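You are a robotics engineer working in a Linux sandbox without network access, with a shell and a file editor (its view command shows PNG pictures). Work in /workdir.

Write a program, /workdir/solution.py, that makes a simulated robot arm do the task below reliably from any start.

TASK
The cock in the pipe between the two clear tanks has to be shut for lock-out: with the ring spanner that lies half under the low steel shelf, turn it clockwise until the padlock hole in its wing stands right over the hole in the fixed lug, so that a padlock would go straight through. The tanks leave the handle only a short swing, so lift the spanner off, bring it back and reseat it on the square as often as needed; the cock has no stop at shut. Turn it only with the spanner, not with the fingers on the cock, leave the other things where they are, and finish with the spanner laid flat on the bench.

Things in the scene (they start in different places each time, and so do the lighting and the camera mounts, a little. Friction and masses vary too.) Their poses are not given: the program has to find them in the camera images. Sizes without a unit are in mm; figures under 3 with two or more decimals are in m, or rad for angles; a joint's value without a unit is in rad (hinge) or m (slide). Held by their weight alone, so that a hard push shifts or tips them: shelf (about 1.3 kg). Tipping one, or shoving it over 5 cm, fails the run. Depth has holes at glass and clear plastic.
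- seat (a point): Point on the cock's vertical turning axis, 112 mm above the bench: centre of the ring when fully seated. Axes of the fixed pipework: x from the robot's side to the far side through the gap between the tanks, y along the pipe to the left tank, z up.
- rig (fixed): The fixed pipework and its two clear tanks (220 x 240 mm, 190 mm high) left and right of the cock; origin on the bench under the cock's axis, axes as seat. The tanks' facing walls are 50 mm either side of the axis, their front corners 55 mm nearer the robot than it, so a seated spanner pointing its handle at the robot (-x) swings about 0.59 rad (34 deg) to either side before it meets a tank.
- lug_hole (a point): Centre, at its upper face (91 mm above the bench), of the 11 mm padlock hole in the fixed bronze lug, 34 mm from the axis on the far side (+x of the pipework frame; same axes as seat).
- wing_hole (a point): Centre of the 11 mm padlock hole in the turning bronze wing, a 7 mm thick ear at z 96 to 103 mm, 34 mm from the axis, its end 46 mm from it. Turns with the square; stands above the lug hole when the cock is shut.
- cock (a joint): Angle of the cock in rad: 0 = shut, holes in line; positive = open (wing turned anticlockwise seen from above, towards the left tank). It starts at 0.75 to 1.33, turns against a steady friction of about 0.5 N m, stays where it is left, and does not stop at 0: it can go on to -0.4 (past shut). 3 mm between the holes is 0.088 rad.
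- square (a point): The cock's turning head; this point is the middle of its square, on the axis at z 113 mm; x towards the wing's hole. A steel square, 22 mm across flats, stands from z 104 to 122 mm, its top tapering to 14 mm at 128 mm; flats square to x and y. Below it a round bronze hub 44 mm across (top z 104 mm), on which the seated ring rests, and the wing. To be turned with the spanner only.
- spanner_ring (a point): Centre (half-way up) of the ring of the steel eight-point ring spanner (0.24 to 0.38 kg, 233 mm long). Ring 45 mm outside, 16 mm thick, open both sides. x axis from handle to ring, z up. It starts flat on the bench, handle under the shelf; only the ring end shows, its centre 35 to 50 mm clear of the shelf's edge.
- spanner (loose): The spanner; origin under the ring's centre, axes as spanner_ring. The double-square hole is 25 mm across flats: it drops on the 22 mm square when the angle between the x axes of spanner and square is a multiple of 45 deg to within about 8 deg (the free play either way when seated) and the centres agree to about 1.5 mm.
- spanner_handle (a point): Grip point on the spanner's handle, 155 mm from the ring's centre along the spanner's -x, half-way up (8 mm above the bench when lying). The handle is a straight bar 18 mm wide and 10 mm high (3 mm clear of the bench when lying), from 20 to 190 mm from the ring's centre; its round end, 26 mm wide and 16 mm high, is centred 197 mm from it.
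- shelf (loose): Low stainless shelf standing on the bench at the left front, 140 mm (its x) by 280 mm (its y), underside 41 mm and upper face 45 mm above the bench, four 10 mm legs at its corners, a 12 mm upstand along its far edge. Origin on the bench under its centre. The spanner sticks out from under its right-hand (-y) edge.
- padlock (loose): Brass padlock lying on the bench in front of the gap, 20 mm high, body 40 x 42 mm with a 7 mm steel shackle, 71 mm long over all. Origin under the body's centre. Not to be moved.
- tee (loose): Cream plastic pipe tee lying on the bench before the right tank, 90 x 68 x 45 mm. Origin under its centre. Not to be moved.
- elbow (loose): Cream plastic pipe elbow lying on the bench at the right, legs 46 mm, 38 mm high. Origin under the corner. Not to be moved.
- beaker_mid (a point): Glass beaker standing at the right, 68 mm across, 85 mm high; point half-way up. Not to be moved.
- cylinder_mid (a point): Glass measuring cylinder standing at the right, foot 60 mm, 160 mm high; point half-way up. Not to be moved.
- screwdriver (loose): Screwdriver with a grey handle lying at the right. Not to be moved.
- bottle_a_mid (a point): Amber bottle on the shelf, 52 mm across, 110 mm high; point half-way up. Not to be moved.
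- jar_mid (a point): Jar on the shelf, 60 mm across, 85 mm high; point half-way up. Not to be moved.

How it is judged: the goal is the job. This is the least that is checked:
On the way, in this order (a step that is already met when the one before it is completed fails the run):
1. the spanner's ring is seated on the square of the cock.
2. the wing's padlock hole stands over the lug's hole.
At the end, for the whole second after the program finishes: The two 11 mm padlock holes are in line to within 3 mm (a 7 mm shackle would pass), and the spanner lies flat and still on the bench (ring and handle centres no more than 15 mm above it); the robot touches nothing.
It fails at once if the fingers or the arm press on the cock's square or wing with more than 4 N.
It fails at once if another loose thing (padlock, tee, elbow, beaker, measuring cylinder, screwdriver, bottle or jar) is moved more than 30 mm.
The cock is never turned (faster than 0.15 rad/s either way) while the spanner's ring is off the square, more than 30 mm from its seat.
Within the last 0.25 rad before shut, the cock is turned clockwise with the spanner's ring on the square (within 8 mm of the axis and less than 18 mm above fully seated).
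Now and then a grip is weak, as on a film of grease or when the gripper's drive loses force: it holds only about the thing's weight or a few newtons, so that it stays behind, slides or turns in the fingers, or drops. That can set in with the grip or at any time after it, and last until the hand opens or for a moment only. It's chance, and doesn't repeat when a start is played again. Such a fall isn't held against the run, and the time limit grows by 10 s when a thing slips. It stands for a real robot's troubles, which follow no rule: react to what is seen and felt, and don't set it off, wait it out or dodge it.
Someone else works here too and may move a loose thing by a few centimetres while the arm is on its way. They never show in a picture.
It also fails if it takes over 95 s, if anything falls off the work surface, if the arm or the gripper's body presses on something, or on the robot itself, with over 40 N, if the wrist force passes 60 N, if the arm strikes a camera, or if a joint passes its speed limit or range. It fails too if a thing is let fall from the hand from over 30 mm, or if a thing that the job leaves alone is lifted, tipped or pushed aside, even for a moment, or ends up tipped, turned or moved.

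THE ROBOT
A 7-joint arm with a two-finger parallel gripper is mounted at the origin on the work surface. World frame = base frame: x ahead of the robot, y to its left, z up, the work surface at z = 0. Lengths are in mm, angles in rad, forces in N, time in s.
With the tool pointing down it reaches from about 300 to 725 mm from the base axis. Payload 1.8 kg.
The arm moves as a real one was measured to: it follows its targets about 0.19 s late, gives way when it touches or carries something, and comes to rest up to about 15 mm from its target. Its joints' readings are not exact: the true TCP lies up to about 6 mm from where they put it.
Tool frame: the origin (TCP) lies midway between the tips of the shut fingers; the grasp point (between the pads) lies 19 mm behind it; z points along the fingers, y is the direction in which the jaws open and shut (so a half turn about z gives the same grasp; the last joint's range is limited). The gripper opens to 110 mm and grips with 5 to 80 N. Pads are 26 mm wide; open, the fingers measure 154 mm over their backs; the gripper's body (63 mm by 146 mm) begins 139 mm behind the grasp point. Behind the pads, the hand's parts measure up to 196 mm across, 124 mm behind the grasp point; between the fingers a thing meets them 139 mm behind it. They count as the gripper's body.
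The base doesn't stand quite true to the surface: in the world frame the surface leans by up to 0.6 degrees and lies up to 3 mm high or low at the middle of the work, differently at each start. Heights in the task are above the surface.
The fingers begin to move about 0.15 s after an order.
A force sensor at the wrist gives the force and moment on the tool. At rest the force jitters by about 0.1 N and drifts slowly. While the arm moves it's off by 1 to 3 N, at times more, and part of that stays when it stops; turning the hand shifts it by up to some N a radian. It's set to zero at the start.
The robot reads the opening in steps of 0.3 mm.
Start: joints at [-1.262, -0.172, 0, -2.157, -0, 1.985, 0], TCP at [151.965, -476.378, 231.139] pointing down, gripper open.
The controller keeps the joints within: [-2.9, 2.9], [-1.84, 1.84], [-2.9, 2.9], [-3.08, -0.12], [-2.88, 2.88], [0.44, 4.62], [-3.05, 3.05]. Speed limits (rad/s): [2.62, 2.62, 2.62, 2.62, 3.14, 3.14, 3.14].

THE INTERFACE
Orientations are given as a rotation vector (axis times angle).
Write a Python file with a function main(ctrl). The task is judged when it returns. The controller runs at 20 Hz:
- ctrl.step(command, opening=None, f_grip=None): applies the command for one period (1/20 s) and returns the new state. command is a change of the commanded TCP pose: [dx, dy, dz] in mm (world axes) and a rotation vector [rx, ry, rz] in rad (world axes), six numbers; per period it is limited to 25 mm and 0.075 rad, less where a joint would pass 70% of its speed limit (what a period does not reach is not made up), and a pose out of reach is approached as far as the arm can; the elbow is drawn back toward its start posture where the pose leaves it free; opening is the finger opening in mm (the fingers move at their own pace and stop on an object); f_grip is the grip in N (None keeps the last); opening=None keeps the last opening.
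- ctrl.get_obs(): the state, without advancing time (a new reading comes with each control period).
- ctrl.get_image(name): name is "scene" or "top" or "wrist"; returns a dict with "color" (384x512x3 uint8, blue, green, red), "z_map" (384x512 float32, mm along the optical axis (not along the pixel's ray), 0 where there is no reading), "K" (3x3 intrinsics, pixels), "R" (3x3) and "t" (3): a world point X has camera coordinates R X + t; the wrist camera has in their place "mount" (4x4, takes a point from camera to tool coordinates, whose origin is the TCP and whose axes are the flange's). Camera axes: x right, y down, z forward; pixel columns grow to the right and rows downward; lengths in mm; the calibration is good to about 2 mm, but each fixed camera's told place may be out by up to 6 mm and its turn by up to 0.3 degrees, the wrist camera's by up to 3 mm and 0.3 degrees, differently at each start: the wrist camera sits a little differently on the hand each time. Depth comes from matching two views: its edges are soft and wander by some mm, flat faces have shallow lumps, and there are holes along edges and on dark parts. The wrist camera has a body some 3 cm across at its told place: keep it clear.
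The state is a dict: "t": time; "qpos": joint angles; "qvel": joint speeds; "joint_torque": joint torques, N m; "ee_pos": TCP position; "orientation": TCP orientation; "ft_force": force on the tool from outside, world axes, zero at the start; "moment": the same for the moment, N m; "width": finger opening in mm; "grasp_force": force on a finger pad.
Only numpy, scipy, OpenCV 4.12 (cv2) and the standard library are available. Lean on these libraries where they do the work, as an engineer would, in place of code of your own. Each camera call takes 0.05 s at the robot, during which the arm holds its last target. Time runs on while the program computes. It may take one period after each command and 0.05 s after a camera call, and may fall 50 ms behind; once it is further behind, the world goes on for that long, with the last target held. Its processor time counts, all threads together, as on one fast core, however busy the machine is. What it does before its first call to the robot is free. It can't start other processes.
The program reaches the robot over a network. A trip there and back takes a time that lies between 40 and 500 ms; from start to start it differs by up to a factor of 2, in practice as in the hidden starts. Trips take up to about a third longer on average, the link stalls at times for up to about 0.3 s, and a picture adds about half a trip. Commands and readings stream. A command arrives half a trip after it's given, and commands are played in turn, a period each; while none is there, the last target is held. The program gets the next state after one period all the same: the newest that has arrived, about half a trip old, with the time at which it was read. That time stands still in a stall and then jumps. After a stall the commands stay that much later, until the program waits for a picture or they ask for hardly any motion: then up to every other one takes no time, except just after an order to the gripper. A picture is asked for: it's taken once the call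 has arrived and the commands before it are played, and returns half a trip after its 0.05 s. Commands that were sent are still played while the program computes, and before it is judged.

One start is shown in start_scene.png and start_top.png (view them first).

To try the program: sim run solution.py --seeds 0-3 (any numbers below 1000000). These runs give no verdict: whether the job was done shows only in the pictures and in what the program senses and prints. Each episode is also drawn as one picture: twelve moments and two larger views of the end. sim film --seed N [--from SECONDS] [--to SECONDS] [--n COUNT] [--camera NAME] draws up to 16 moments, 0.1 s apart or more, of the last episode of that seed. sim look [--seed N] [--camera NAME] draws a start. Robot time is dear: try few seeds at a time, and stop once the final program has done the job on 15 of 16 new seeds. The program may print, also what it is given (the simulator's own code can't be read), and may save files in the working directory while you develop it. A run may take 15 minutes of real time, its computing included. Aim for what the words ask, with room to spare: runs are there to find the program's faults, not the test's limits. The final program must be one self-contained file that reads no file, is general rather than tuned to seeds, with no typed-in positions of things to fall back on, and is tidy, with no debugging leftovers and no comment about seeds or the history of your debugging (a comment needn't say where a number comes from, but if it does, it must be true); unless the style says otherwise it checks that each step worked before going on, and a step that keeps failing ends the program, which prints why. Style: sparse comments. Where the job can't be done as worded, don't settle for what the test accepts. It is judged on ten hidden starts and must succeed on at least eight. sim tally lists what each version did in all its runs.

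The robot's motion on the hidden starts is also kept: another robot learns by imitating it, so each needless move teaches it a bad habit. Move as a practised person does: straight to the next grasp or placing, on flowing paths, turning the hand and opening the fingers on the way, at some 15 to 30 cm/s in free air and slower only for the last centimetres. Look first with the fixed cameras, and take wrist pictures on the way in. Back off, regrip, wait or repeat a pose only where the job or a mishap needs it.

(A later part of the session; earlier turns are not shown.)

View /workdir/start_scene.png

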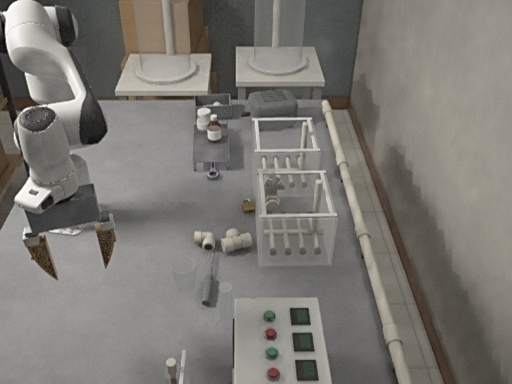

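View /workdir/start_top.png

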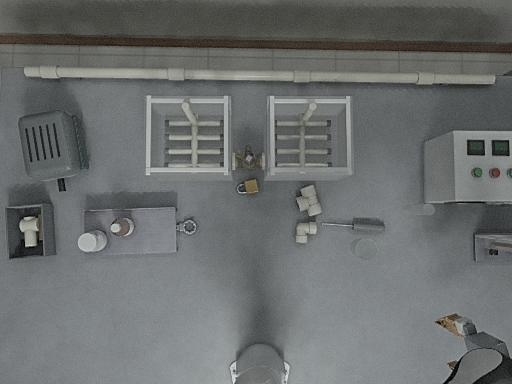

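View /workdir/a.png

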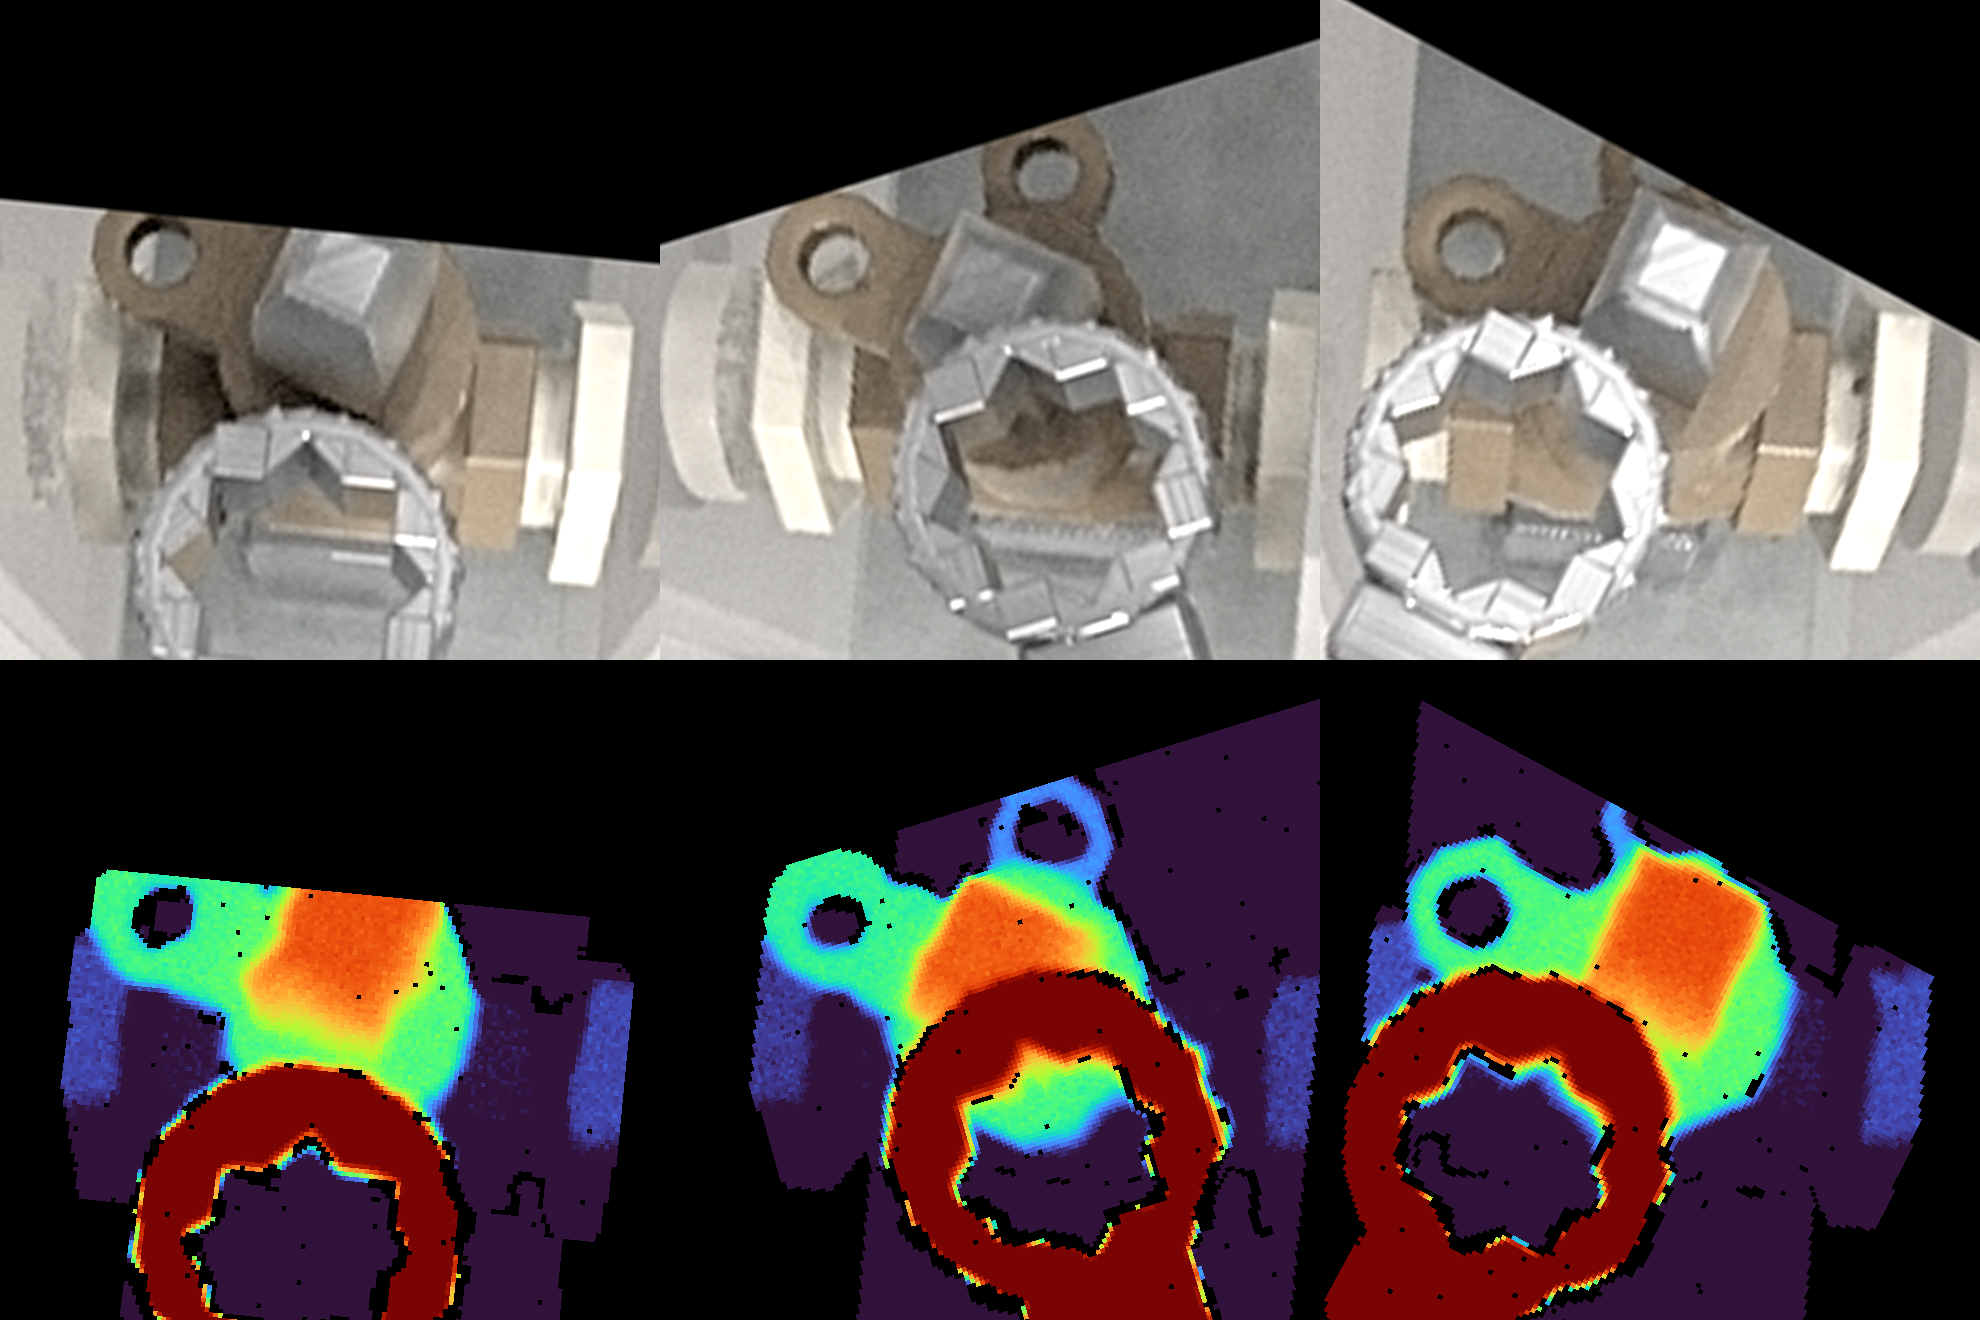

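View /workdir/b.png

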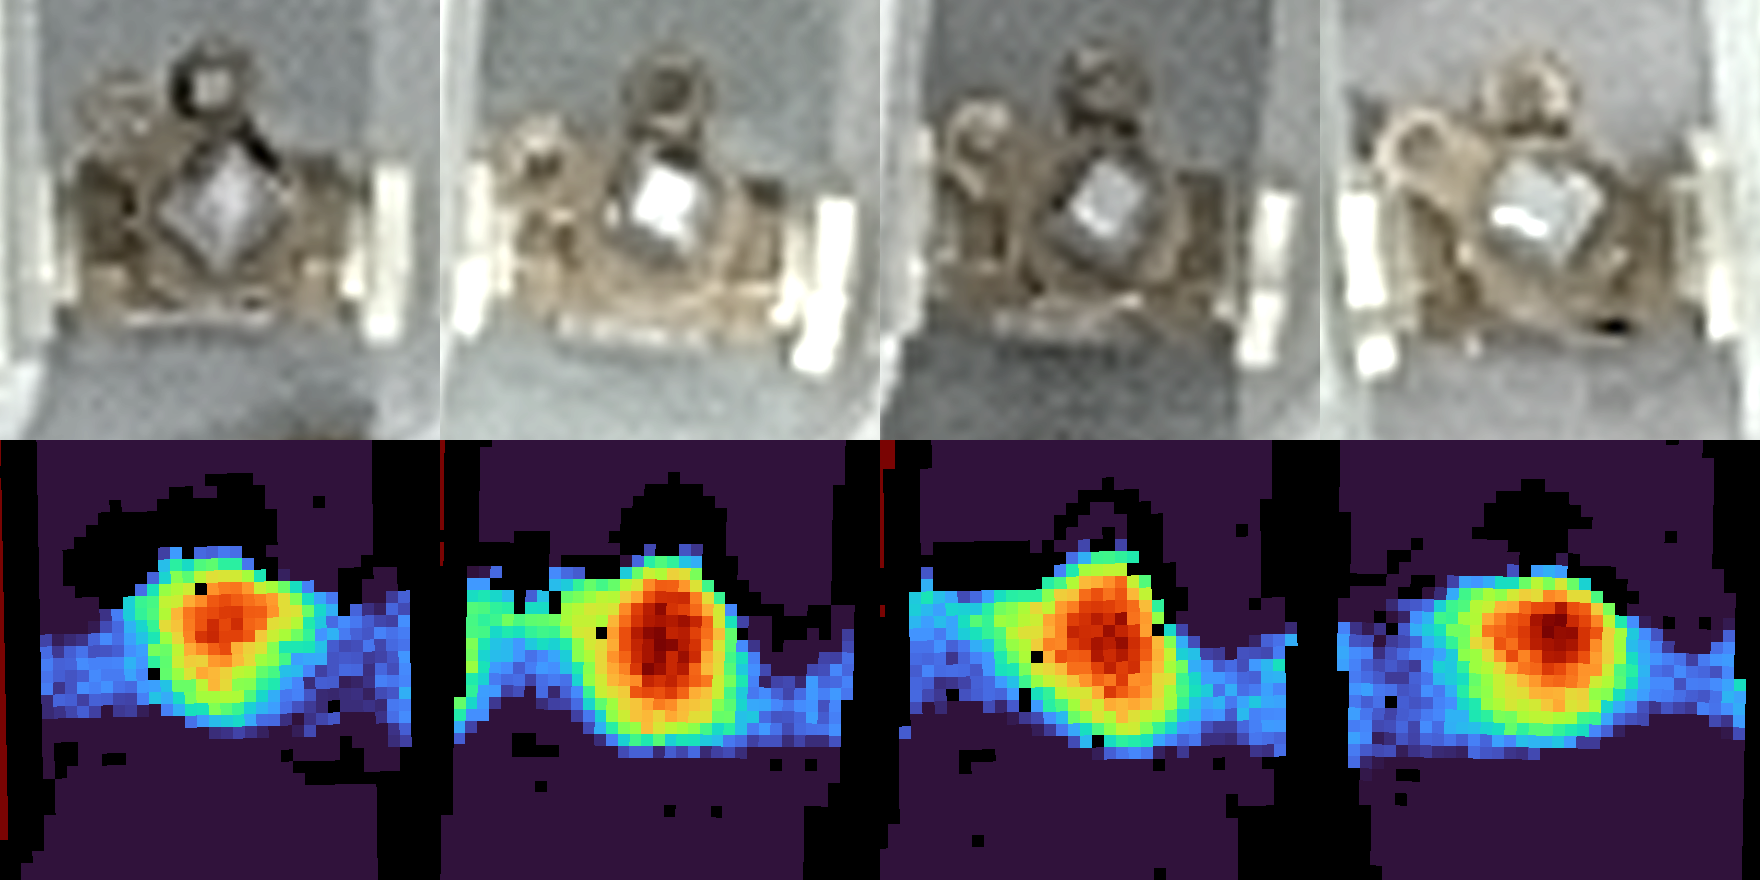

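```bash
cd /workdir; cat > solution.py <<'E'
"""Shut the cock for lock-out with the ring spanner.  Lengths in mm, angles in rad."""
from collections import deque

import cv2
import numpy as np
from scipy.interpolate import BPoly
from scipy.ndimage import map_coordinates
from scipy.optimize import least_squares
from scipy.spatial import cKDTree
from scipy.spatial.transform import Rotation

cv2.setNumThreads(1)

DT = 0.05
UP = np.array([0.0, 0.0, 1.0])
SEAT_Z = 112.0
HOVER = 31.0        # ring above its seat, clear of the square
PLAY = 0.148        # free turn of the ring on the square, either way
SWING = 0.47        # handle swing used, of the 0.59 that the tanks leave
SHUT = 0.025        # wing angle accepted as shut
GRIP_AT = 98.0      # from the ring's centre, near the balance point
LEAN = 0.2          # hand leans back, away from the tanks
TRIES = 4


class Failure(Exception):
    """A step keeps failing."""


class Slip(Exception):
    """The spanner is no longer held as it was gripped."""


def rot(v):
    return Rotation.from_rotvec(v).as_matrix()


def rotvec(R):
    return Rotation.from_matrix(R).as_rotvec()


def attitude(yaw, pitch=0.0):
    return rot([0, 0, yaw]) @ rot([0, -pitch, 0])


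def heading(yaw):
    return np.array([np.cos(yaw), np.sin(yaw), 0.0])


def wrap(a, period=2 * np.pi):
    return (a + period / 2) % period - period / 2


def angles(R):
    return np.arctan2(R[1, 0], R[0, 0]), np.arcsin(R[2, 0])


# ---------------------------------------------------------------- vision

class View:
    """A picture with a world point for each pixel."""

    def __init__(self, image, R, t):
        self.colour, self.depth, self.K = image["color"], image["z_map"], image["K"]
        self.R, self.t, self.eye = R, t, -R.T @ t
        v, u = np.indices(self.depth.shape, np.float32)
        rays = np.dstack([(u - self.K[0, 2]) / self.K[0, 0],
                          (v - self.K[1, 2]) / self.K[1, 1], np.ones_like(u)])
        self.rays = rays @ R
        self.grid = self.eye + self.rays * self.depth[..., None]
        self.valid = self.depth > 0
        self.points = self.grid[self.valid]

    def project(self, points):
        c = (points @ self.R.T + self.t) @ self.K.T
        return c[..., :2] / c[..., 2:], c[..., 2]


def plane_z(plane, p):
    return p[..., 0] * plane[0] + p[..., 1] * plane[1] + plane[2]


def fit_bench(view, plane):
    p = view.points[::11]
    p = p[(p[:, 0] > 150) & (p[:, 0] < 800) & (abs(p[:, 1]) < 650)]
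    h = p[:, 2] - plane_z(plane, p)
    if np.sum(abs(h) < 14) < 200:
        return plane
    plane = plane + [0, 0, np.median(h[abs(h) < 14])]
    for band in (8, 5, 3):
        q = p[abs(p[:, 2] - plane_z(plane, p)) < band]
        plane = np.linalg.lstsq(np.c_[q[:, :2], np.ones(len(q))], q[:, 2], rcond=None)[0]
    return plane


def patches(view, bench, height, short, long):
    """Level patches at this height whose bounding rectangle has sides in the given ranges."""
    mask = view.valid & (abs(view.grid[..., 2] - plane_z(bench, view.grid) - height) < 12)
    n, labels, stats, _ = cv2.connectedComponentsWithStats(mask.astype(np.uint8))
    found = []
    for i in np.flatnonzero(stats[1:, cv2.CC_STAT_AREA] > 300) + 1:
        xy = view.grid[labels == i][:, :2].astype(np.float32)
        box = cv2.minAreaRect(xy)
        if short[0] < min(box[1]) < short[1] and long[0] < max(box[1]) < long[1]:
            found.append((box, xy))
    return found


def find_rig(view, bench):
    """The cock's axis on the bench and the pipework's yaw, from the tanks' rims."""
    tanks = sorted(patches(view, bench, 192, (180, 265), (195, 285)), key=lambda t: t[0][0][1])
    if len(tanks) != 2:
        return None
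    right, left = (np.array(t[0][0]) for t in tanks)
    yaw = np.arctan2(right[0] - left[0], left[1] - right[1])
    xy = np.vstack([t[1] for t in tanks])

    def off_rim(x):
        q = (xy - x[:2]) @ attitude(x[2])[:2, :2]
        return np.maximum(abs(q[:, 0] - 55) - x[3], abs(abs(q[:, 1]) - 170) - x[4])

    start = [*((left + right) / 2 - 55 * heading(yaw)[:2]), yaw, 97, 106]
    x = least_squares(off_rim, start, loss="soft_l1", f_scale=4).x
    return np.array([x[0], x[1], plane_z(bench, x)]), x[2]


def find_shelf(view, bench):
    """Middle of the shelf's right-hand edge and the direction out from it."""
    shelves = patches(view, bench, 45, (120, 175), (200, 330))
    if not shelves:
        return None
    corners = cv2.boxPoints(max(shelves, key=lambda s: len(s[1]))[0]).astype(float)
    corners = corners[np.argsort(corners[:, 1])]
    edge = corners[:2].mean(0)
    out = edge - corners[2:].mean(0)
    return np.array([*edge, plane_z(bench, edge)]), np.arctan2(out[1], out[0])


def spanner_outline(q):
    """Signed distance to the spanner seen from above, in its own axes."""
    x, y = q[..., 0], q[..., 1]
    r = np.hypot(x, y)
    handle = np.maximum(abs(y) - 9, abs(x + 105) - 85)
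    neck = np.maximum(abs(y) - 12, abs(x + 27) - 7)
    return np.minimum.reduce([abs(r - 18.3) - 4.2, handle, neck, np.hypot(x + 197, y) - 13])


def wing_outline(q):
    x, y = q[..., 0], q[..., 1]
    ear = np.hypot(x - np.clip(x, 0, 34), y) - 12
    return np.maximum(np.minimum(ear, np.hypot(x, y) - 22), 5.5 - np.hypot(x - 34, y))


def square_outline(q):
    return np.maximum(abs(q[..., 0]), abs(q[..., 1])) - 11


def section(points, eye, level, low, high, reach):
    """Where the rays cross a level, and whether they end there (+1) or pass through (-1)."""
    p = points[points[:, 2] < high]
    q = eye[:2] + (p[:, :2] - eye[:2]) * ((level - eye[2]) / (p[:, 2:] - eye[2]))
    keep = reach(q)
    return q[keep], np.clip((p[keep, 2] - low) / 2, -1, 1)


def misfit(x, sections, softness):
    turn = attitude(x[2])[:2, :2]
    return np.concatenate([np.tanh(-outline((q - x[:2]) @ turn) / softness) - solid
                           for outline, q, solid in sections])


def align(sections, start, softness=(2.5, 1.2)):
    """Planar pose of the outlines that best explains the sections."""
    x = np.array(start, float)
    for s in softness:
        x = least_squares(misfit, x, args=(sections, s), x_scale=[1, 1, 0.02],
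                          ftol=1e-3, max_nfev=12).x
    return x


def ring_seen(q, solid, x):
    """How well a pose's ring is borne out: near 1 for a rim with a hole in it."""
    r = np.linalg.norm(q - x[:2], axis=1)
    rim, hole = solid[abs(r - 18.5) < 2.5], solid[r < 9]
    if len(rim) < 15:
        return -1.0
    return (rim.mean() - (hole.mean() if len(hole) > 4 else 0)) / 2


def search_spanner(view, bench, centre, radius, yaws, level):
    """Template search of the height map for a spanner lying on the bench."""
    cell, half = 3.0, 74
    n = int(radius / cell) + half
    h = view.points[:, 2] - plane_z(bench, view.points)
    ij = np.rint((view.points[:, :2] - centre[:2]) / cell).astype(int) + n
    keep = (h < 24) & (ij >= 0).all(1) & (ij <= 2 * n).all(1)
    flat = ij[keep] @ [2 * n + 1, 1]
    total = np.bincount(flat, np.clip(h[keep] / level - 1, -1, 1), (2 * n + 1) ** 2)
    count = np.bincount(flat, minlength=(2 * n + 1) ** 2)
    solid = (total / np.maximum(count, 1)).reshape(2 * n + 1, -1).astype(np.float32)
    q = (np.moveaxis(np.indices((2 * half + 1,) * 2), 0, -1) - half) * cell
    d = spanner_outline(q)
    weight = np.where(np.linalg.norm(q, axis=-1) < 36, 2, 1)
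    template = (weight * np.where(d < 0, 1, np.where((d > 3) & (d < 12), -0.6, 0))).astype(np.float32)
    best = (-np.inf, None, None)
    for yaw in yaws:
        turn = cv2.getRotationMatrix2D((half, half), np.degrees(yaw), 1)
        score = cv2.matchTemplate(solid, cv2.warpAffine(template, turn, template.shape), cv2.TM_CCORR)
        _, top, _, (j, i) = cv2.minMaxLoc(score)
        if top > best[0]:
            best = (top, centre[:2] + (np.array([i, j]) + half - n) * cell, yaw)
    return np.array([*best[1], plane_z(bench, best[1]) + 8]), best[2]


def find_lying_spanner(view, bench, centre, radius, yaws):
    """Ring centre and yaw from a wrist picture, or None."""
    ring, yaw = search_spanner(view, bench, centre, radius, yaws, 7)
    origin, R = ring - 8 * UP, attitude(yaw)
    level = view.points - np.outer(plane_z(bench, view.points) - origin[2], UP)
    q, solid = section((level - origin) @ R, (view.eye - origin) @ R, 14, 8, 22,
                       lambda q: spanner_outline(q) < 10)
    if len(q) < 200:
        return None
    x = align([(spanner_outline, q, solid)], [0, 0, 0])
    if ring_seen(q, solid, x) < 0.55:
        return None
    return ring + R @ [x[0], x[1], 0], yaw + x[2]


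def find_held_spanner(view, tcp, R_hand):
    """Ring centre and pitch of the spanner in the hand's axes (x ahead, z up), or None."""
    points, eye = (view.points - tcp) @ R_hand, (view.eye - tcp) @ R_hand
    points = points[(abs(points[:, 1]) < 40) & (points[:, 0] > 15)]
    strip = points[(abs(points[:, 1]) < 5) & (points[:, 0] > 22) & (points[:, 0] < 55)]
    strip = strip[abs(strip[:, 2] - 8 + LEAN * strip[:, 0]) < 28]
    if len(strip) < 150:
        return None
    line = cv2.fitLine(strip[:, [0, 2]].astype(np.float32), cv2.DIST_HUBER, 0.5, 0.01, 0.001).ravel()
    pitch = np.arctan(line[1] / line[0])
    root = np.array([0, 0, line[3] - line[2] * np.tan(pitch) - 5])
    ring = root + attitude(0, pitch) @ [GRIP_AT, 0, 0]
    for reach in (40, 4):
        R = attitude(0, pitch)
        local = (points - ring) @ R
        q, solid = section(local, (eye - ring) @ R, 8, 1, 16, lambda q: (
            (abs(q[:, 0]) < 32 + reach) & (abs(q[:, 1]) < 32)))
        if len(q) < 500:
            return None
        shift = min(np.arange(-reach, reach + 1, 4.0), key=lambda s: np.sum(
            misfit([s, 0, 0], [(spanner_outline, q[::5], solid[::5])], 2) ** 2))
        x = align([(spanner_outline, q[::2], solid[::2])], [shift, 0, 0], [1.5])
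        rim = (abs(np.linalg.norm(local[:, :2] - x[:2], axis=1) - 18.5) < 2) & (abs(local[:, 2] - 8) < 8)
        if rim.sum() < 50:
            return None
        ring = ring + R @ [x[0], x[1], np.median(local[rim, 2]) - 8]
        bar = np.array([line[2], 0, line[3]]) - R @ [0, 0, 5]
        pitch = np.arctan2(ring[2] - bar[2], ring[0] - bar[0])
    return (ring, pitch) if ring_seen(q, solid, x) > 0.3 else None


def arc(centre, radius, z, start=-np.pi, stop=np.pi):
    a = np.arange(start, stop, 1.2 / abs(radius))
    normal = np.c_[np.cos(a), np.sin(a), 0 * a]
    return np.hstack([[centre, 0, z] + abs(radius) * normal, np.sign(radius) * normal])


def square_edges(half, z):
    side = np.array([[half, s, z, 1, 0, 0] for s in np.arange(1 - half, half - 0.9, 1.2)])
    return np.vstack([(side.reshape(-1, 3) @ attitude(k * np.pi / 2).T).reshape(-1, 6) for k in range(4)])


def ear_edges(z):
    flanks = [[x, 12 * s, z, 0, s, 0] for x in np.arange(22, 34, 1.2) for s in (-1, 1)]
    return np.vstack([arc(34, -5.5, z), arc(34, 12, z, -np.pi / 2, np.pi / 2), flanks])


# Rows of point and outward normal; lower edges show only where their wall faces the camera.
UPPER_EDGES = np.vstack([ear_edges(103), square_edges(7, 128), square_edges(11, 122),
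                         arc(0, 22, 104, 0.7, 2 * np.pi - 0.7)])
LOWER_EDGES = np.vstack([ear_edges(96), square_edges(11, 104)])
LUG_EDGES = np.vstack([arc(34, -5.5, 91), arc(34, 12, 91, -np.pi / 2, np.pi / 2)])


def snap_cock(view, origin, rig_yaw, angle):
    """Refine axis and wing angle on the colour picture's edges."""
    colour = cv2.GaussianBlur(view.colour.astype(np.float32), (0, 0), 0.6) + 12
    channels = [np.log(colour.sum(2)), 2.5 * np.log(colour[..., 2] / colour[..., 0])]
    nearest = cv2.erode(np.where(view.valid, view.depth, 1e4).astype(np.float32), np.ones((3, 3)))
    offsets = np.arange(-8, 8.01, 0.125)
    for span, turn in ((3.0, 0.12), (0.8, 0.03)):
        parts = []
        for edges, turns, lower in ((UPPER_EDGES, 1, False), (LOWER_EDGES, 1, True), (LUG_EDGES, 0, False)):
            R = attitude(rig_yaw + turns * angle)
            arm, n = edges[:, :3] @ R.T, edges[:, 3:] @ R.T
            uv, z = view.project(origin + arm)
            seen = ((uv > 3) & (uv < np.array(view.depth.shape[::-1]) - 4)).all(1)
            seen &= map_coordinates(nearest, uv.T[::-1], order=0) > z - (20 if lower else 9)
            if lower:
                seen &= np.sum(n * (view.eye - origin - arm), 1) > 25
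            parts.append(np.c_[origin + arm, n, turns * np.cross(arm, n)[:, 2]][seen])
        e = np.vstack(parts)
        if len(e) < 40:
            return None
        uv = view.project(e[:, None, :3] + offsets[:, None] * e[:, None, 3:6])[0].astype(np.float32)
        profiles = [cv2.remap(c, uv, None, cv2.INTER_CUBIC, borderMode=cv2.BORDER_REPLICATE) for c in channels]
        contrast = np.sqrt(sum((np.roll(p, -4, 1) - np.roll(p, 4, 1)) ** 2 for p in profiles))
        strength = contrast / (contrast + 0.2)
        s = np.linspace(-1, 1, 17)
        moves = np.stack(np.meshgrid(s * span, s * span, s * turn), -1).reshape(-1, 3)
        index = np.clip(np.rint((moves @ e[:, [3, 4, 6]].T + 8) * 8).astype(int), 4, len(offsets) - 5)
        move = moves[np.argmax(strength[np.arange(len(e)), index].sum(1))]
        origin, angle = origin + [move[0], move[1], 0], angle + move[2]
    return origin, angle


def find_cock(view, origin, rig_yaw, wing_angles, ring, R_ring):
    """The cock's axis (at bench level) and its wing angle from a wrist picture, or None."""
    local = (view.grid - ring) @ R_ring
    window = view.valid & (abs(local[..., 2] - 4) < 12) & (np.linalg.norm(local[..., :2], axis=-1) < 70)
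    spanner = np.zeros(window.shape, np.uint8)
    spanner[window] = (spanner_outline(local[window]) < 2) & (local[window, 2] > -2)
    R = attitude(rig_yaw)
    points = (view.grid[view.valid & (cv2.dilate(spanner, np.ones((7, 7))) == 0)] - origin) @ R
    eye = (view.eye - origin) @ R
    top = points[(np.linalg.norm(points[:, :2], axis=1) < 20) & (abs(points[:, 2] - 127) < 10)]
    if len(top) < 60:
        return None
    lift = np.percentile(top[:, 2], 80) - 127.5
    points, eye = points - lift * UP, eye - lift * UP
    sections = [(wing_outline, *section(points[::2], eye, 103, 96, 109, lambda q: np.hypot(*q.T) < 56)),
                (square_outline, *section(points, eye, 122, 118, 133, lambda q: np.hypot(*q.T) < 28))]
    sparse = [(outline, q[::4], solid[::4]) for outline, q, solid in sections]
    middle = np.median(top[top[:, 2] > 123 + lift, :2], axis=0)
    angle = min(wing_angles, key=lambda a: np.sum(misfit([*middle, a], sparse, 2.5) ** 2))
    x = align(sections, [*middle, angle])
    if np.mean(misfit(x, sections, 1.2) ** 2) > 0.5:
        return None
    return snap_cock(view, origin + R @ [x[0], x[1], lift], rig_yaw, x[2])


# ---------------------------------------------------------------- motion

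FLIP = np.diag([1.0, -1.0, -1.0])   # hand axes (x ahead, z up) to tool axes
LINKS = [(0, 333, 0), (0, 0, -1), (0, 316, 1), (82.5, 0, 1), (-82.5, 384, -1), (0, 0, 1), (88, 0, 1)]
JOINT_SPRING = np.diag([40.0, 30, 50, 25, 35, 25, 10])
FLANGE_SPRING = np.diag([400.0, 400, 400, 15, 15, 15])
JOINT_FRICTION = np.array([0, 0.8, 0, 0.7, 0.4, 0.6, 0.2])


def jacobians(q, point):
    """Jacobians in m and rad of a point on the hand and of the flange."""
    R, p, axes, origins = np.eye(3), np.zeros(3), [], []
    for (a, d, twist), angle in zip(LINKS, q):
        ca, c, s = 1 - abs(twist), np.cos(angle), np.sin(angle)
        p = p + R @ [a, -d * twist, d * ca]
        R = R @ np.array([[c, -s, 0], [s * ca, c * ca, -twist], [s * twist, c * twist, ca]])
        axes.append(R[:, 2])
        origins.append(p)
    axes, origins = np.array(axes), np.array(origins)
    return [np.hstack([np.cross(axes, (x - origins) / 1000), axes]).T for x in (point, p + 107 * R[:, 2])]


class Arm:
    """Steers a point fixed in the hand along poses (x, y, z, yaw, pitch), offsetting friction and sag."""

    def __init__(self, ctrl):
        self.ctrl = ctrl
        self.obs = ctrl.get_obs()
        self.sent = self.hand()
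        self.tip = np.zeros(3)
        self.pose = self.measured()
        self.trim, self.offset, self.rubbing = np.zeros(6), np.zeros(6), np.zeros(7)
        self.load = 0.0
        self.min_width = None
        self.forces = deque([self.obs["ft_force"][2]] * 12, maxlen=12)
        self.rebase()

    def hand(self):
        return np.array(self.obs["ee_pos"]), rot(self.obs["orientation"]) @ FLIP

    def measured(self):
        tcp, R = self.hand()
        return np.array([*(tcp + R @ self.tip), *angles(R)])

    def rebase(self):
        self.recent = deque([self.pose] * 3, maxlen=3)
        self.expected = self.pose.copy()

    def steer(self, tip):
        """Make another point of the hand the steered one, without moving."""
        lever = attitude(*self.pose[3:]) @ (tip - self.tip)
        self.pose = self.pose + [*lever, 0, 0]
        for v in (self.trim, self.offset):
            v[:3] += np.cross(v[3:], lever)
        self.tip = np.array(tip, float)
        self.rebase()

    def step(self, pose, gain=1.0, opening=None, grip=None):
        """One period; gain weights the position feedback, by axis if it has six parts."""
        pose = np.array(pose, float)
        tcp, R_now = self.hand()
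        point, R = tcp + R_now @ self.tip, attitude(*pose[3:])
        self.expected += 0.3 * (self.recent[0] - self.expected)
        self.recent.append(pose)
        R_expected = attitude(*self.expected[3:])
        error = np.r_[self.expected[:3] - point, rotvec(R_expected @ R_now.T)]
        lead = np.r_[pose[:3] - self.expected[:3], rotvec(R @ R_expected.T)] / np.repeat([12, 0.06], 3)
        change = 1.6 * DT * gain * error / (1 + lead ** 2 + 0.1 * lead @ lead)
        limit = np.repeat([18, 0.05], 3)
        self.trim = np.clip(self.trim + change, -limit, limit)

        mm = np.repeat([1000.0, 1], 3)
        J, flange = jacobians(self.obs["qpos"], point)
        motion = np.r_[pose[:3] - self.pose[:3], rotvec(R @ attitude(*self.pose[3:]).T)] + change
        self.rubbing = np.clip(self.rubbing + np.linalg.pinv(J) @ (motion / mm) / 0.005, -1, 1)
        torque = JOINT_FRICTION * self.rubbing + jacobians(self.obs["qpos"], tcp)[0][2] * self.load
        give = J @ np.linalg.solve(JOINT_SPRING + flange.T @ FLANGE_SPRING @ flange, torque) * mm
        self.offset += 0.4 * (give - self.offset)

        extra = self.trim + self.offset
        R = rot(extra[3:]) @ R
        move, turn = pose[:3] + extra[:3] - R @ self.tip - self.sent[0], rotvec(R @ self.sent[1].T)
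        share = 1 / max(1, np.linalg.norm(move) / 24, np.linalg.norm(turn) / 0.072)
        self.sent = self.sent[0] + share * move, rot(share * turn) @ self.sent[1]
        self.pose = pose
        self.obs = self.ctrl.step(share * np.r_[move, turn], opening=opening, f_grip=grip)
        self.forces.append(self.obs["ft_force"][2])
        if self.min_width and self.obs["width"] < self.min_width:
            self.min_width = None
            raise Slip("the spanner has left the fingers")

    def hold(self, seconds, **how):
        for _ in range(round(seconds / DT)):
            self.step(self.pose, **how)

    def move(self, *poses, speed=260.0, spin=1.1, end_speed=0.0, **how):
        """Follow the Bezier curve through these control poses with smooth speed changes."""
        curve = BPoly(np.array([self.pose, *poses], float)[:, None], [0, 1])
        u = np.linspace(0, 1, 120)
        d = np.diff(curve(u), axis=0)
        ds = np.hypot(np.linalg.norm(d[:, :3], axis=1), np.linalg.norm(d[:, 3:], axis=1) * speed / spin)
        s = np.r_[0, np.cumsum(ds + 1e-6)]
        accel, done = 2.2 * speed, 0.0
        v = min(speed, np.linalg.norm(self.recent[-1][:3] - self.recent[-2][:3]) / DT)
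        while done < s[-1]:
            v = min(v + accel * DT, speed, np.sqrt(end_speed ** 2 + 1.4 * accel * (s[-1] - done)))
            done = min(done + v * DT, s[-1])
            self.step(curve(np.interp(done, s, u)), **how)

    def settle(self, tolerance, seconds, **how):
        for _ in range(round(seconds / DT)):
            if np.linalg.norm((self.measured() - self.pose)[:2]) < tolerance:
                return
            self.step(self.pose, **how)

    def force(self):
        return np.median(list(self.forces)[-3:])

    def lower(self, depth, speed, force, gain=(1, 1, 0, 1, 1, 1), zero=None):
        """Go down until the upward force has risen by this much; False if it never does."""
        zero = np.median(self.forces) if zero is None else zero
        floor = self.pose[2] - depth
        for _ in range(int(depth / speed / DT) + 8):
            if self.force() - zero > force:
                return True
            self.step([*self.pose[:2], max(floor, self.pose[2] - speed * DT), *self.pose[3:]], np.array(gain))
        return False

    def relax(self, axes):
        """Take the measured pose as the target along these axes."""
        self.pose = self.pose.copy()
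        self.pose[axes] = self.measured()[axes]
        self.rebase()

    def shut_fingers(self, grip):
        self.hold(0.3, gain=0, opening=0, grip=grip)
        for _ in range(30):
            width = self.obs["width"]
            self.hold(0.1, gain=0)
            if abs(self.obs["width"] - width) < 0.5 and (self.obs["grasp_force"] > 0.5 or width < 3):
                break
        return self.obs["width"]

    def open_fingers(self, opening):
        self.min_width, self.load = None, 0.0
        clear = min(self.obs["width"] + 8, opening - 2)
        for _ in range(30):
            self.step(self.pose, gain=0, opening=opening)
            if self.obs["width"] > clear:
                break

    def look(self, camera="wrist"):
        image = self.ctrl.get_image(camera)
        self.obs = self.ctrl.get_obs()
        if "mount" not in image:
            return View(image, image["R"], image["t"])
        tcp, R = self.hand()
        eye = tcp + R @ FLIP @ image["mount"][:3, 3]
        R = (R @ FLIP @ image["mount"][:3, :3]).T
        return View(image, R, -R @ eye)


# ---------------------------------------------------------------- the job

class Job:
    def __init__(self, ctrl):
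        self.arm = Arm(ctrl)
        self.angle = None       # of the cock, once seen
        self.droop = -LEAN      # pitch of the spanner in the hand

    def survey(self):
        for _ in range(TRIES):
            view = self.arm.look("top")
            self.bench = fit_bench(view, np.zeros(3))
            rig, shelf = find_rig(view, self.bench), find_shelf(view, self.bench)
            if rig and shelf:
                break
        else:
            raise Failure("the top camera does not show the tanks and the shelf")
        self.axis, self.rig_yaw = rig
        self.shelf, self.shelf_yaw = shelf
        ring, yaw = search_spanner(view, self.bench, self.shelf + 42 * heading(self.shelf_yaw), 55,
                                   self.shelf_yaw + np.linspace(-0.2, 0.2, 3), 5)
        h = view.grid[..., 2] - plane_z(self.bench, view.grid)
        blocked = cv2.morphologyEx((~view.valid | (h > 9)).astype(np.uint8), cv2.MORPH_OPEN, np.ones((3, 3))) > 0
        floor = view.eye + view.rays * (-view.eye[2] / view.rays[..., 2:])
        things = np.where(view.valid[..., None], view.grid, floor)[blocked]
        self.things = things[np.linalg.norm(things[:, :2] - ring[:2], axis=1) > 40, :2]
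        return ring, self.shelf_yaw

    def sight_spanner(self, ring, yaw, spread):
        view = self.arm.look()
        self.bench = fit_bench(view, self.bench)
        found = find_lying_spanner(view, self.bench, ring, 75, yaw + np.arange(-spread, spread + 0.01, 0.08))
        return view, found

    def clearance_from_shelf(self, view, ring, yaw):
        """How far behind the ring the shelf begins to cover the spanner."""
        p = (view.points - ring) @ attitude(yaw)
        shelf = (view.points - self.shelf) @ attitude(self.shelf_yaw)
        flat = (abs(p[:, 2] - 37) < 5) & (abs(p[:, 1]) < 16) & (p[:, 0] < 0) & (shelf[:, 0] < 50)
        if flat.sum() > 80:
            return -np.percentile(p[flat, 0], 97)
        return np.inf

    def approach(self, point, yaw, pitch, opening):
        """Come down to 55 mm over a point, from wherever the hand is."""
        arm = self.arm
        goal = np.array([*point[:2], plane_z(self.bench, point) + 55, yaw, pitch])
        start, far = arm.pose, np.linalg.norm(arm.pose[:2] - goal[:2])
        first, last = start + (goal - start) * 0.25, goal.copy()
        first[2] = max(start[2], goal[2] + 10)
        last[2] += min(far / 3, 150) if start[2] > goal[2] else 0
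        arm.move(first, last, goal, end_speed=25, opening=opening)

    def drag_out(self, ring, yaw, distance):
        arm = self.arm
        goal = np.array([*ring[:2], plane_z(self.bench, ring) + 5, yaw, 0])
        arm.move(goal + [0, 0, 22, 0, 0], goal, speed=110, opening=72)
        arm.settle(4, 0.6)
        if 36 < arm.shut_fingers(40) < 52:
            arm.relax([0, 1])
            arm.min_width = 30
            try:
                arm.move(arm.pose + [*(distance * heading(yaw) + 2 * UP), 0, 0], speed=200)
                arm.hold(0.2)
            except Slip:
                arm.relax([0, 1])
            ring = arm.measured()[:3]
        arm.open_fingers(64)
        return ring

    def grip_handle(self, ring, yaw):
        arm = self.arm
        point = ring - GRIP_AT * heading(yaw)
        goal = np.array([*point[:2], plane_z(self.bench, point) + 11, yaw, LEAN])
        arm.move(goal + [0, 0, 18, 0, 0], goal, speed=110, end_speed=25, opening=44)
        arm.lower(20, 25, 2)
        arm.relax([2])
        if not 10 < arm.shut_fingers(80) < 24:
            arm.open_fingers(50)
            return False
        arm.relax([0, 1])
        arm.min_width, arm.load, self.droop = 8, 3.0, -LEAN
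        arm.steer(attitude(0, -LEAN) @ [GRIP_AT, 0, 5])
        return True

    def pick_up(self, ring, yaw, covered):
        """Pull the spanner clear of the shelf if need be, and grip its handle."""
        for _ in range(2 * TRIES):
            if covered:
                self.approach(ring, yaw, 0, 72)
            else:
                self.approach(ring - GRIP_AT * heading(yaw), yaw, LEAN, 50)
            view, found = self.sight_spanner(ring, yaw, 0.4)
            if not found:
                raise Failure("the spanner is not to be seen")
            ring, yaw = found
            clear = self.clearance_from_shelf(view, ring, yaw)
            if clear < 215:
                ring, covered = self.drag_out(ring, yaw, 235 - clear), False
            elif self.grip_handle(ring, yaw):
                return
        raise Failure("the spanner can't be gripped")

    def over_cock(self, swing, height, short=0.0):
        ring = self.axis + (SEAT_Z + height) * UP - short * heading(self.rig_yaw)
        return np.array([*ring, self.rig_yaw + swing, -self.droop])

    def swing(self):
        return self.arm.measured()[3] - self.rig_yaw

    def inspect(self, wing_angles):
        """Check the spanner in the hand, and measure the cock in the same picture."""
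        arm = self.arm
        for _ in range(TRIES):
            view = arm.look()
            tcp, R = arm.hand()
            held = find_held_spanner(view, tcp, R)
            if not held or abs(held[1] + LEAN) > 0.15 or abs(np.linalg.norm(held[0]) - GRIP_AT) > 15:
                raise Slip("the spanner has moved in the fingers")
            self.droop = held[1]
            arm.steer(held[0])
            cock = find_cock(view, self.axis, self.rig_yaw, wing_angles, tcp + R @ held[0],
                             R @ attitude(0, held[1]))
            if cock:
                self.axis, self.angle = cock
                return
            arm.hold(0.2)
        raise Failure("the cock can't be made out")

    def bring_to_cock(self):
        arm = self.arm
        goal = self.over_cock(0.3, HOVER, 42)
        lifted, lined_up = arm.pose + [0, 0, 110, 0, 0], self.over_cock(0.3, HOVER + 8, 130)
        arm.move(lifted, lined_up, goal, speed=240, end_speed=20)
        arm.hold(0.15)
        self.inspect(np.arange(-0.4, 1.5, 0.08))

    def seating_swing(self):
        """The fit of ring and square that leaves the most useful stroke."""
        swing = self.angle - np.pi / 4 * np.ceil((self.angle - SWING - 0.08) / (np.pi / 4))
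        return min(swing, SWING)

    def seat(self):
        arm = self.arm
        for _ in range(TRIES):
            swing = self.seating_swing()
            arm.move(self.over_cock(swing, HOVER), self.over_cock(swing, HOVER - 3), speed=120, spin=0.9)
            arm.settle(1.5, 1.5)
            arm.lower(HOVER + 14, 35, 5, gain=(0.5, 0.5, 0, 1, 1, 1))
            arm.hold(0.1, gain=0)
            if arm.measured()[2] - self.axis[2] < SEAT_Z + 5:
                arm.relax([0, 1, 2])
                return
            self.lift_off()
            self.inspect([self.angle])
        raise Failure("the ring won't seat on the square")

    def lift_off(self):
        arm = self.arm
        free = wrap(self.angle - self.swing(), np.pi / 4)
        eased = arm.pose + [0, 0, 0, 0.8 * free, 0]
        eased[2] = self.axis[2] + SEAT_Z + HOVER
        arm.move((arm.pose + eased) / 2 + [0, 0, -10, 0.4 * free, 0], eased, speed=90, end_speed=30,
                 gain=np.array([0, 0, 1, 0, 0, 1]))
        for _ in range(20):
            if arm.measured()[2] > eased[2] - 7:
                break
            arm.step(arm.pose)

    def turn_to(self, swing):
        arm, gain = self.arm, np.array([0, 0, 0, 0, 0, 1])
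        goal = arm.pose.copy()
        goal[3] = self.rig_yaw + swing
        arm.move(goal, speed=70, spin=0.6, gain=gain)
        for _ in range(20):
            if abs(self.swing() - swing) < 0.012:
                break
            arm.step(goal, gain)

    def stroke(self):
        """Turn towards shut as far as the tanks allow."""
        fit = np.pi / 4 * round((self.angle - self.swing()) / (np.pi / 4))
        swing = -fit - np.copysign(PLAY, self.angle)
        for _ in range(TRIES):
            before = self.angle
            self.turn_to(np.clip(swing, -SWING, SWING))
            self.inspect(self.swing() + fit + np.linspace(-0.25, 0.25, 7))
            if abs(self.angle) < SHUT or abs(swing) > SWING:
                return
            swing = self.swing() - self.angle
            if self.angle * before < 0:
                swing -= np.copysign(2 * PLAY, self.angle)

    def shut_cock(self):
        for _ in range(TRIES):
            if abs(self.angle) < SHUT:
                return
            self.seat()
            self.stroke()
            self.lift_off()
        raise Failure("the wing won't come to rest over the lug")

    def free_spot(self):
        """The nearest pose for the ring at which spanner and hand are well clear of everything."""
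        here = self.arm.pose
        things = cKDTree(self.things)
        grid = np.meshgrid(np.arange(-300, -100, 15), np.arange(-150, 200, 15), np.arange(-1.2, 1.3, 0.2))
        x, y, swing = (g.ravel() for g in grid)
        rings = (self.axis + np.c_[x, y, 0 * x] @ attitude(self.rig_yaw).T)[:, :2]
        along = np.c_[np.cos(self.rig_yaw + swing), np.sin(self.rig_yaw + swing)]
        room = np.min([things.query(rings - d * along, distance_upper_bound=150)[0] - half
                       for d, half in ((0, 23), (50, 15), (GRIP_AT, 40), (150, 15), (197, 13))], axis=0)
        reach = np.linalg.norm(rings - GRIP_AT * along, axis=1)
        cost = (np.linalg.norm(rings - here[:2], axis=1) + 100 * abs(self.rig_yaw + swing - here[3])
                + 20 * np.maximum(50 - room, 0) + 20 * np.maximum(380 - reach, 0))
        i = np.argmin(cost)
        return np.array([*rings[i], plane_z(self.bench, rings[i]) + 8, self.rig_yaw + swing[i], -self.droop])

    def lay_down(self):
        arm = self.arm
        spot = self.free_spot()
        out = arm.pose - [*(130 * heading(self.rig_yaw)), 0, 0]
        above = np.array([*spot[:2], arm.pose[2], *spot[3:]])
        arm.move(out, above, spot + [0, 0, 14, 0, 0], speed=220, end_speed=30)
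        arm.lower(30, 30, 2.5)
        arm.relax([2])
        arm.open_fingers(44)
        ring, yaw = arm.measured()[:3], arm.pose[3]
        arm.steer(np.zeros(3))
        arm.move(arm.pose + [0, 0, 65, 0, 0], speed=180)
        return ring, yaw

    def run(self):
        self.pick_up(*self.survey(), covered=True)
        self.bring_to_cock()
        self.shut_cock()
        ring, yaw = self.lay_down()
        if not self.sight_spanner(ring, yaw, 0.16)[1]:
            raise Failure("the spanner is not seen lying flat")


def main(ctrl):
    job = Job(ctrl)
    try:
        job.run()
        print(f"shut: the holes are {34 * abs(job.angle):.1f} mm apart and the spanner lies on the bench")
    except (Failure, Slip) as why:
        print("stopped:", why)
E
cat > t1.py <<'E'
from solution import *
import pickle,time
def wview(im):
    o=im['o'];R=rot(o['orientation']);eye=o['ee_pos']+R@im['mount'][:3,3];Rc=(R@im['mount'][:3,:3]).T
    return View(im,Rc,-Rc@eye),o['ee_pos'],R@FLIP
def overlay(v,origin,ry,a):
    img=cv2.convertScaleAbs(cv2.resize(v.colour[:140,150:330],None,fx=4,fy=4,interpolation=cv2.INTER_CUBIC),alpha=1.4)
    for E,t,c in((UPPER_EDGES,1,(0,255,0)),(LUG_EDGES,0,(255,128,0))):
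        for u in v.project(origin+E[:,:3]@attitude(ry+t*a).T)[0]:cv2.circle(img,tuple(np.rint((u-[150,0]+.5)*4-.5).astype(int).tolist()),1,c,-1)
    return img
if __name__=='__main__':
  for i in range(4):
    im=pickle.load(open(f'd/s{i}.pk','rb'))['top'];t=time.time();v=View(im,im['R'],im['t']);b=fit_bench(v,np.zeros(3));sh=find_shelf(v,b)
    print(find_rig(v,b),sh,search_spanner(v,b,sh[0]+42*heading(sh[1]),55,sh[1]+np.linspace(-.2,.2,3),5),time.time()-t)
  L,I,(c,r,e,sy,ring)=pickle.load(open('d/p1.pk','rb'))
  for i in(0,1,2,6):
    t=time.time();v,p,R=wview(I[i]);b=fit_bench(v,c);print(i,find_lying_spanner(v,b,np.array([*ring,0])-[0,190*(i==6),0],75,sy+np.arange(-.4,.41,.08)),time.time()-t)
  T=[]
  for i in range(7,14):
    t=time.time();v,p,R=wview(I[i]);h=find_held_spanner(v,p,R);print(i,h,time.time()-t)
    if i>9:
        t=time.time();k=find_cock(v,np.array([*r[:2],5]),r[2],np.arange(-.4,1.5,.08),p+R@h[0],R@attitude(0,h[1]));print('   ',k,time.time()-t)
        if k:T.append(overlay(v,k[0],r[2],k[1]))
  cv2.imwrite('a.png',np.hstack(T[:3]))
E
OMP_NUM_THREADS=1 python3 t1.py
```

View /workdir/a.png

```text
(array([632.96524362, -60.65082175,   1.86444664]), np.float64(0.016470412771868063)) (array([ 4.41420776e+02,  2.82182144e+02, -1.11563980e-01]), np.float64(-1.524205327534119)) (array([434.37689046, 234.22772107,   7.85799697]), np.float64(-1.524205327534119)) 0.08063387870788574
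(array([671.87723358, -50.83731795,   4.57644074]), np.float64(-0.09927406864415698)) (array([457.4624176 , 292.52075195,   7.15428262]), np.float64(-1.5778648949508092)) (array([469.16554021, 256.52180121,  14.89361895]), np.float64(-1.3778648949508092)) 0.05066061019897461
(array([652.40914478, -46.66487109,  -5.36453092]), np.float64(-0.08060413626031217)) (array([443.17674255, 269.86676025,  -4.26505658]), np.float64(-1.6168172609791225)) (array([447.24454553, 227.91122886,   3.46790329]), np.float64(-1.4168172609791225)) 0.04815077781677246
(array([657.85583336,  80.32637143,  -4.5983708 ]), np.float64(0.08878938371045783)) (array([429.93917847, 312.64582825,  -1.41613107]), np.float64(-1.5628435040834627)) (array([418.2731935 , 270.64715644,   6.49031075]), np.float64(-1.5628435040834627)) 0.041402578353881836
0 (array([464.82863099, 253.39138674,  14.35064678]), np.float64(-1.516655288119442)) 0.08835458755493164
1 (array([464.14130054, 253.72737956,  14.09632241]), np.float64(-1.4960707405554703)) 0.0842447280883789
2 (array([463.63737275, 253.96991783,  14.08114792]), np.float64(-1.4790856040659914)) 0.09564685821533203
6 (array([472.98716413,  65.38972893,  12.9752049 ]), np.float64(-1.464793151347434)) 0.11671137809753418
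7 (array([95.6691822 ,  1.20602812, -6.36689771]), np.float64(-0.15415011990014185)) 0.05061221122741699
8 (array([95.0609334 ,  1.76374334, -6.62748538]), np.float64(-0.15888200355256973)) 0.0385286808013916
9 (array([94.97992492,  1.65106359, -6.56503223]), np.float64(-0.1573979705213035)) 0.044089317321777344
10 (array([95.1081012 ,  1.23567556, -6.72259295]), np.float64(-0.1602988858496583)) 0.045263051986694336
    (array([670.42138753, -53.23426981,   6.44265294]), np.float64(1.2175208452747184)) 0.1035456657409668
11 (array([95.16269429,  1.3359248 , -6.72743666]), np.float64(-0.16016300188959048)) 0.06908154487609863
    (array([670.396164  , -54.25641966,   6.40178471]), np.float64(1.241094287131931)) 0.12242555618286133
12 (array([95.20368354,  1.63791675, -6.64155361]), np.float64(-0.15858860892307783)) 0.05971837043762207
    (array([669.7979513 , -55.28667267,   5.72789976]), np.float64(1.2407800034868584)) 0.12346863746643066
13 (array([94.89727131,  1.47124314, -6.61509134]), np.float64(-0.15892539279974696)) 0.04392051696777344
    (array([669.59385059, -51.15844977,   6.91438543]), np.float64(1.1888787070396973)) 0.11445951461791992
```

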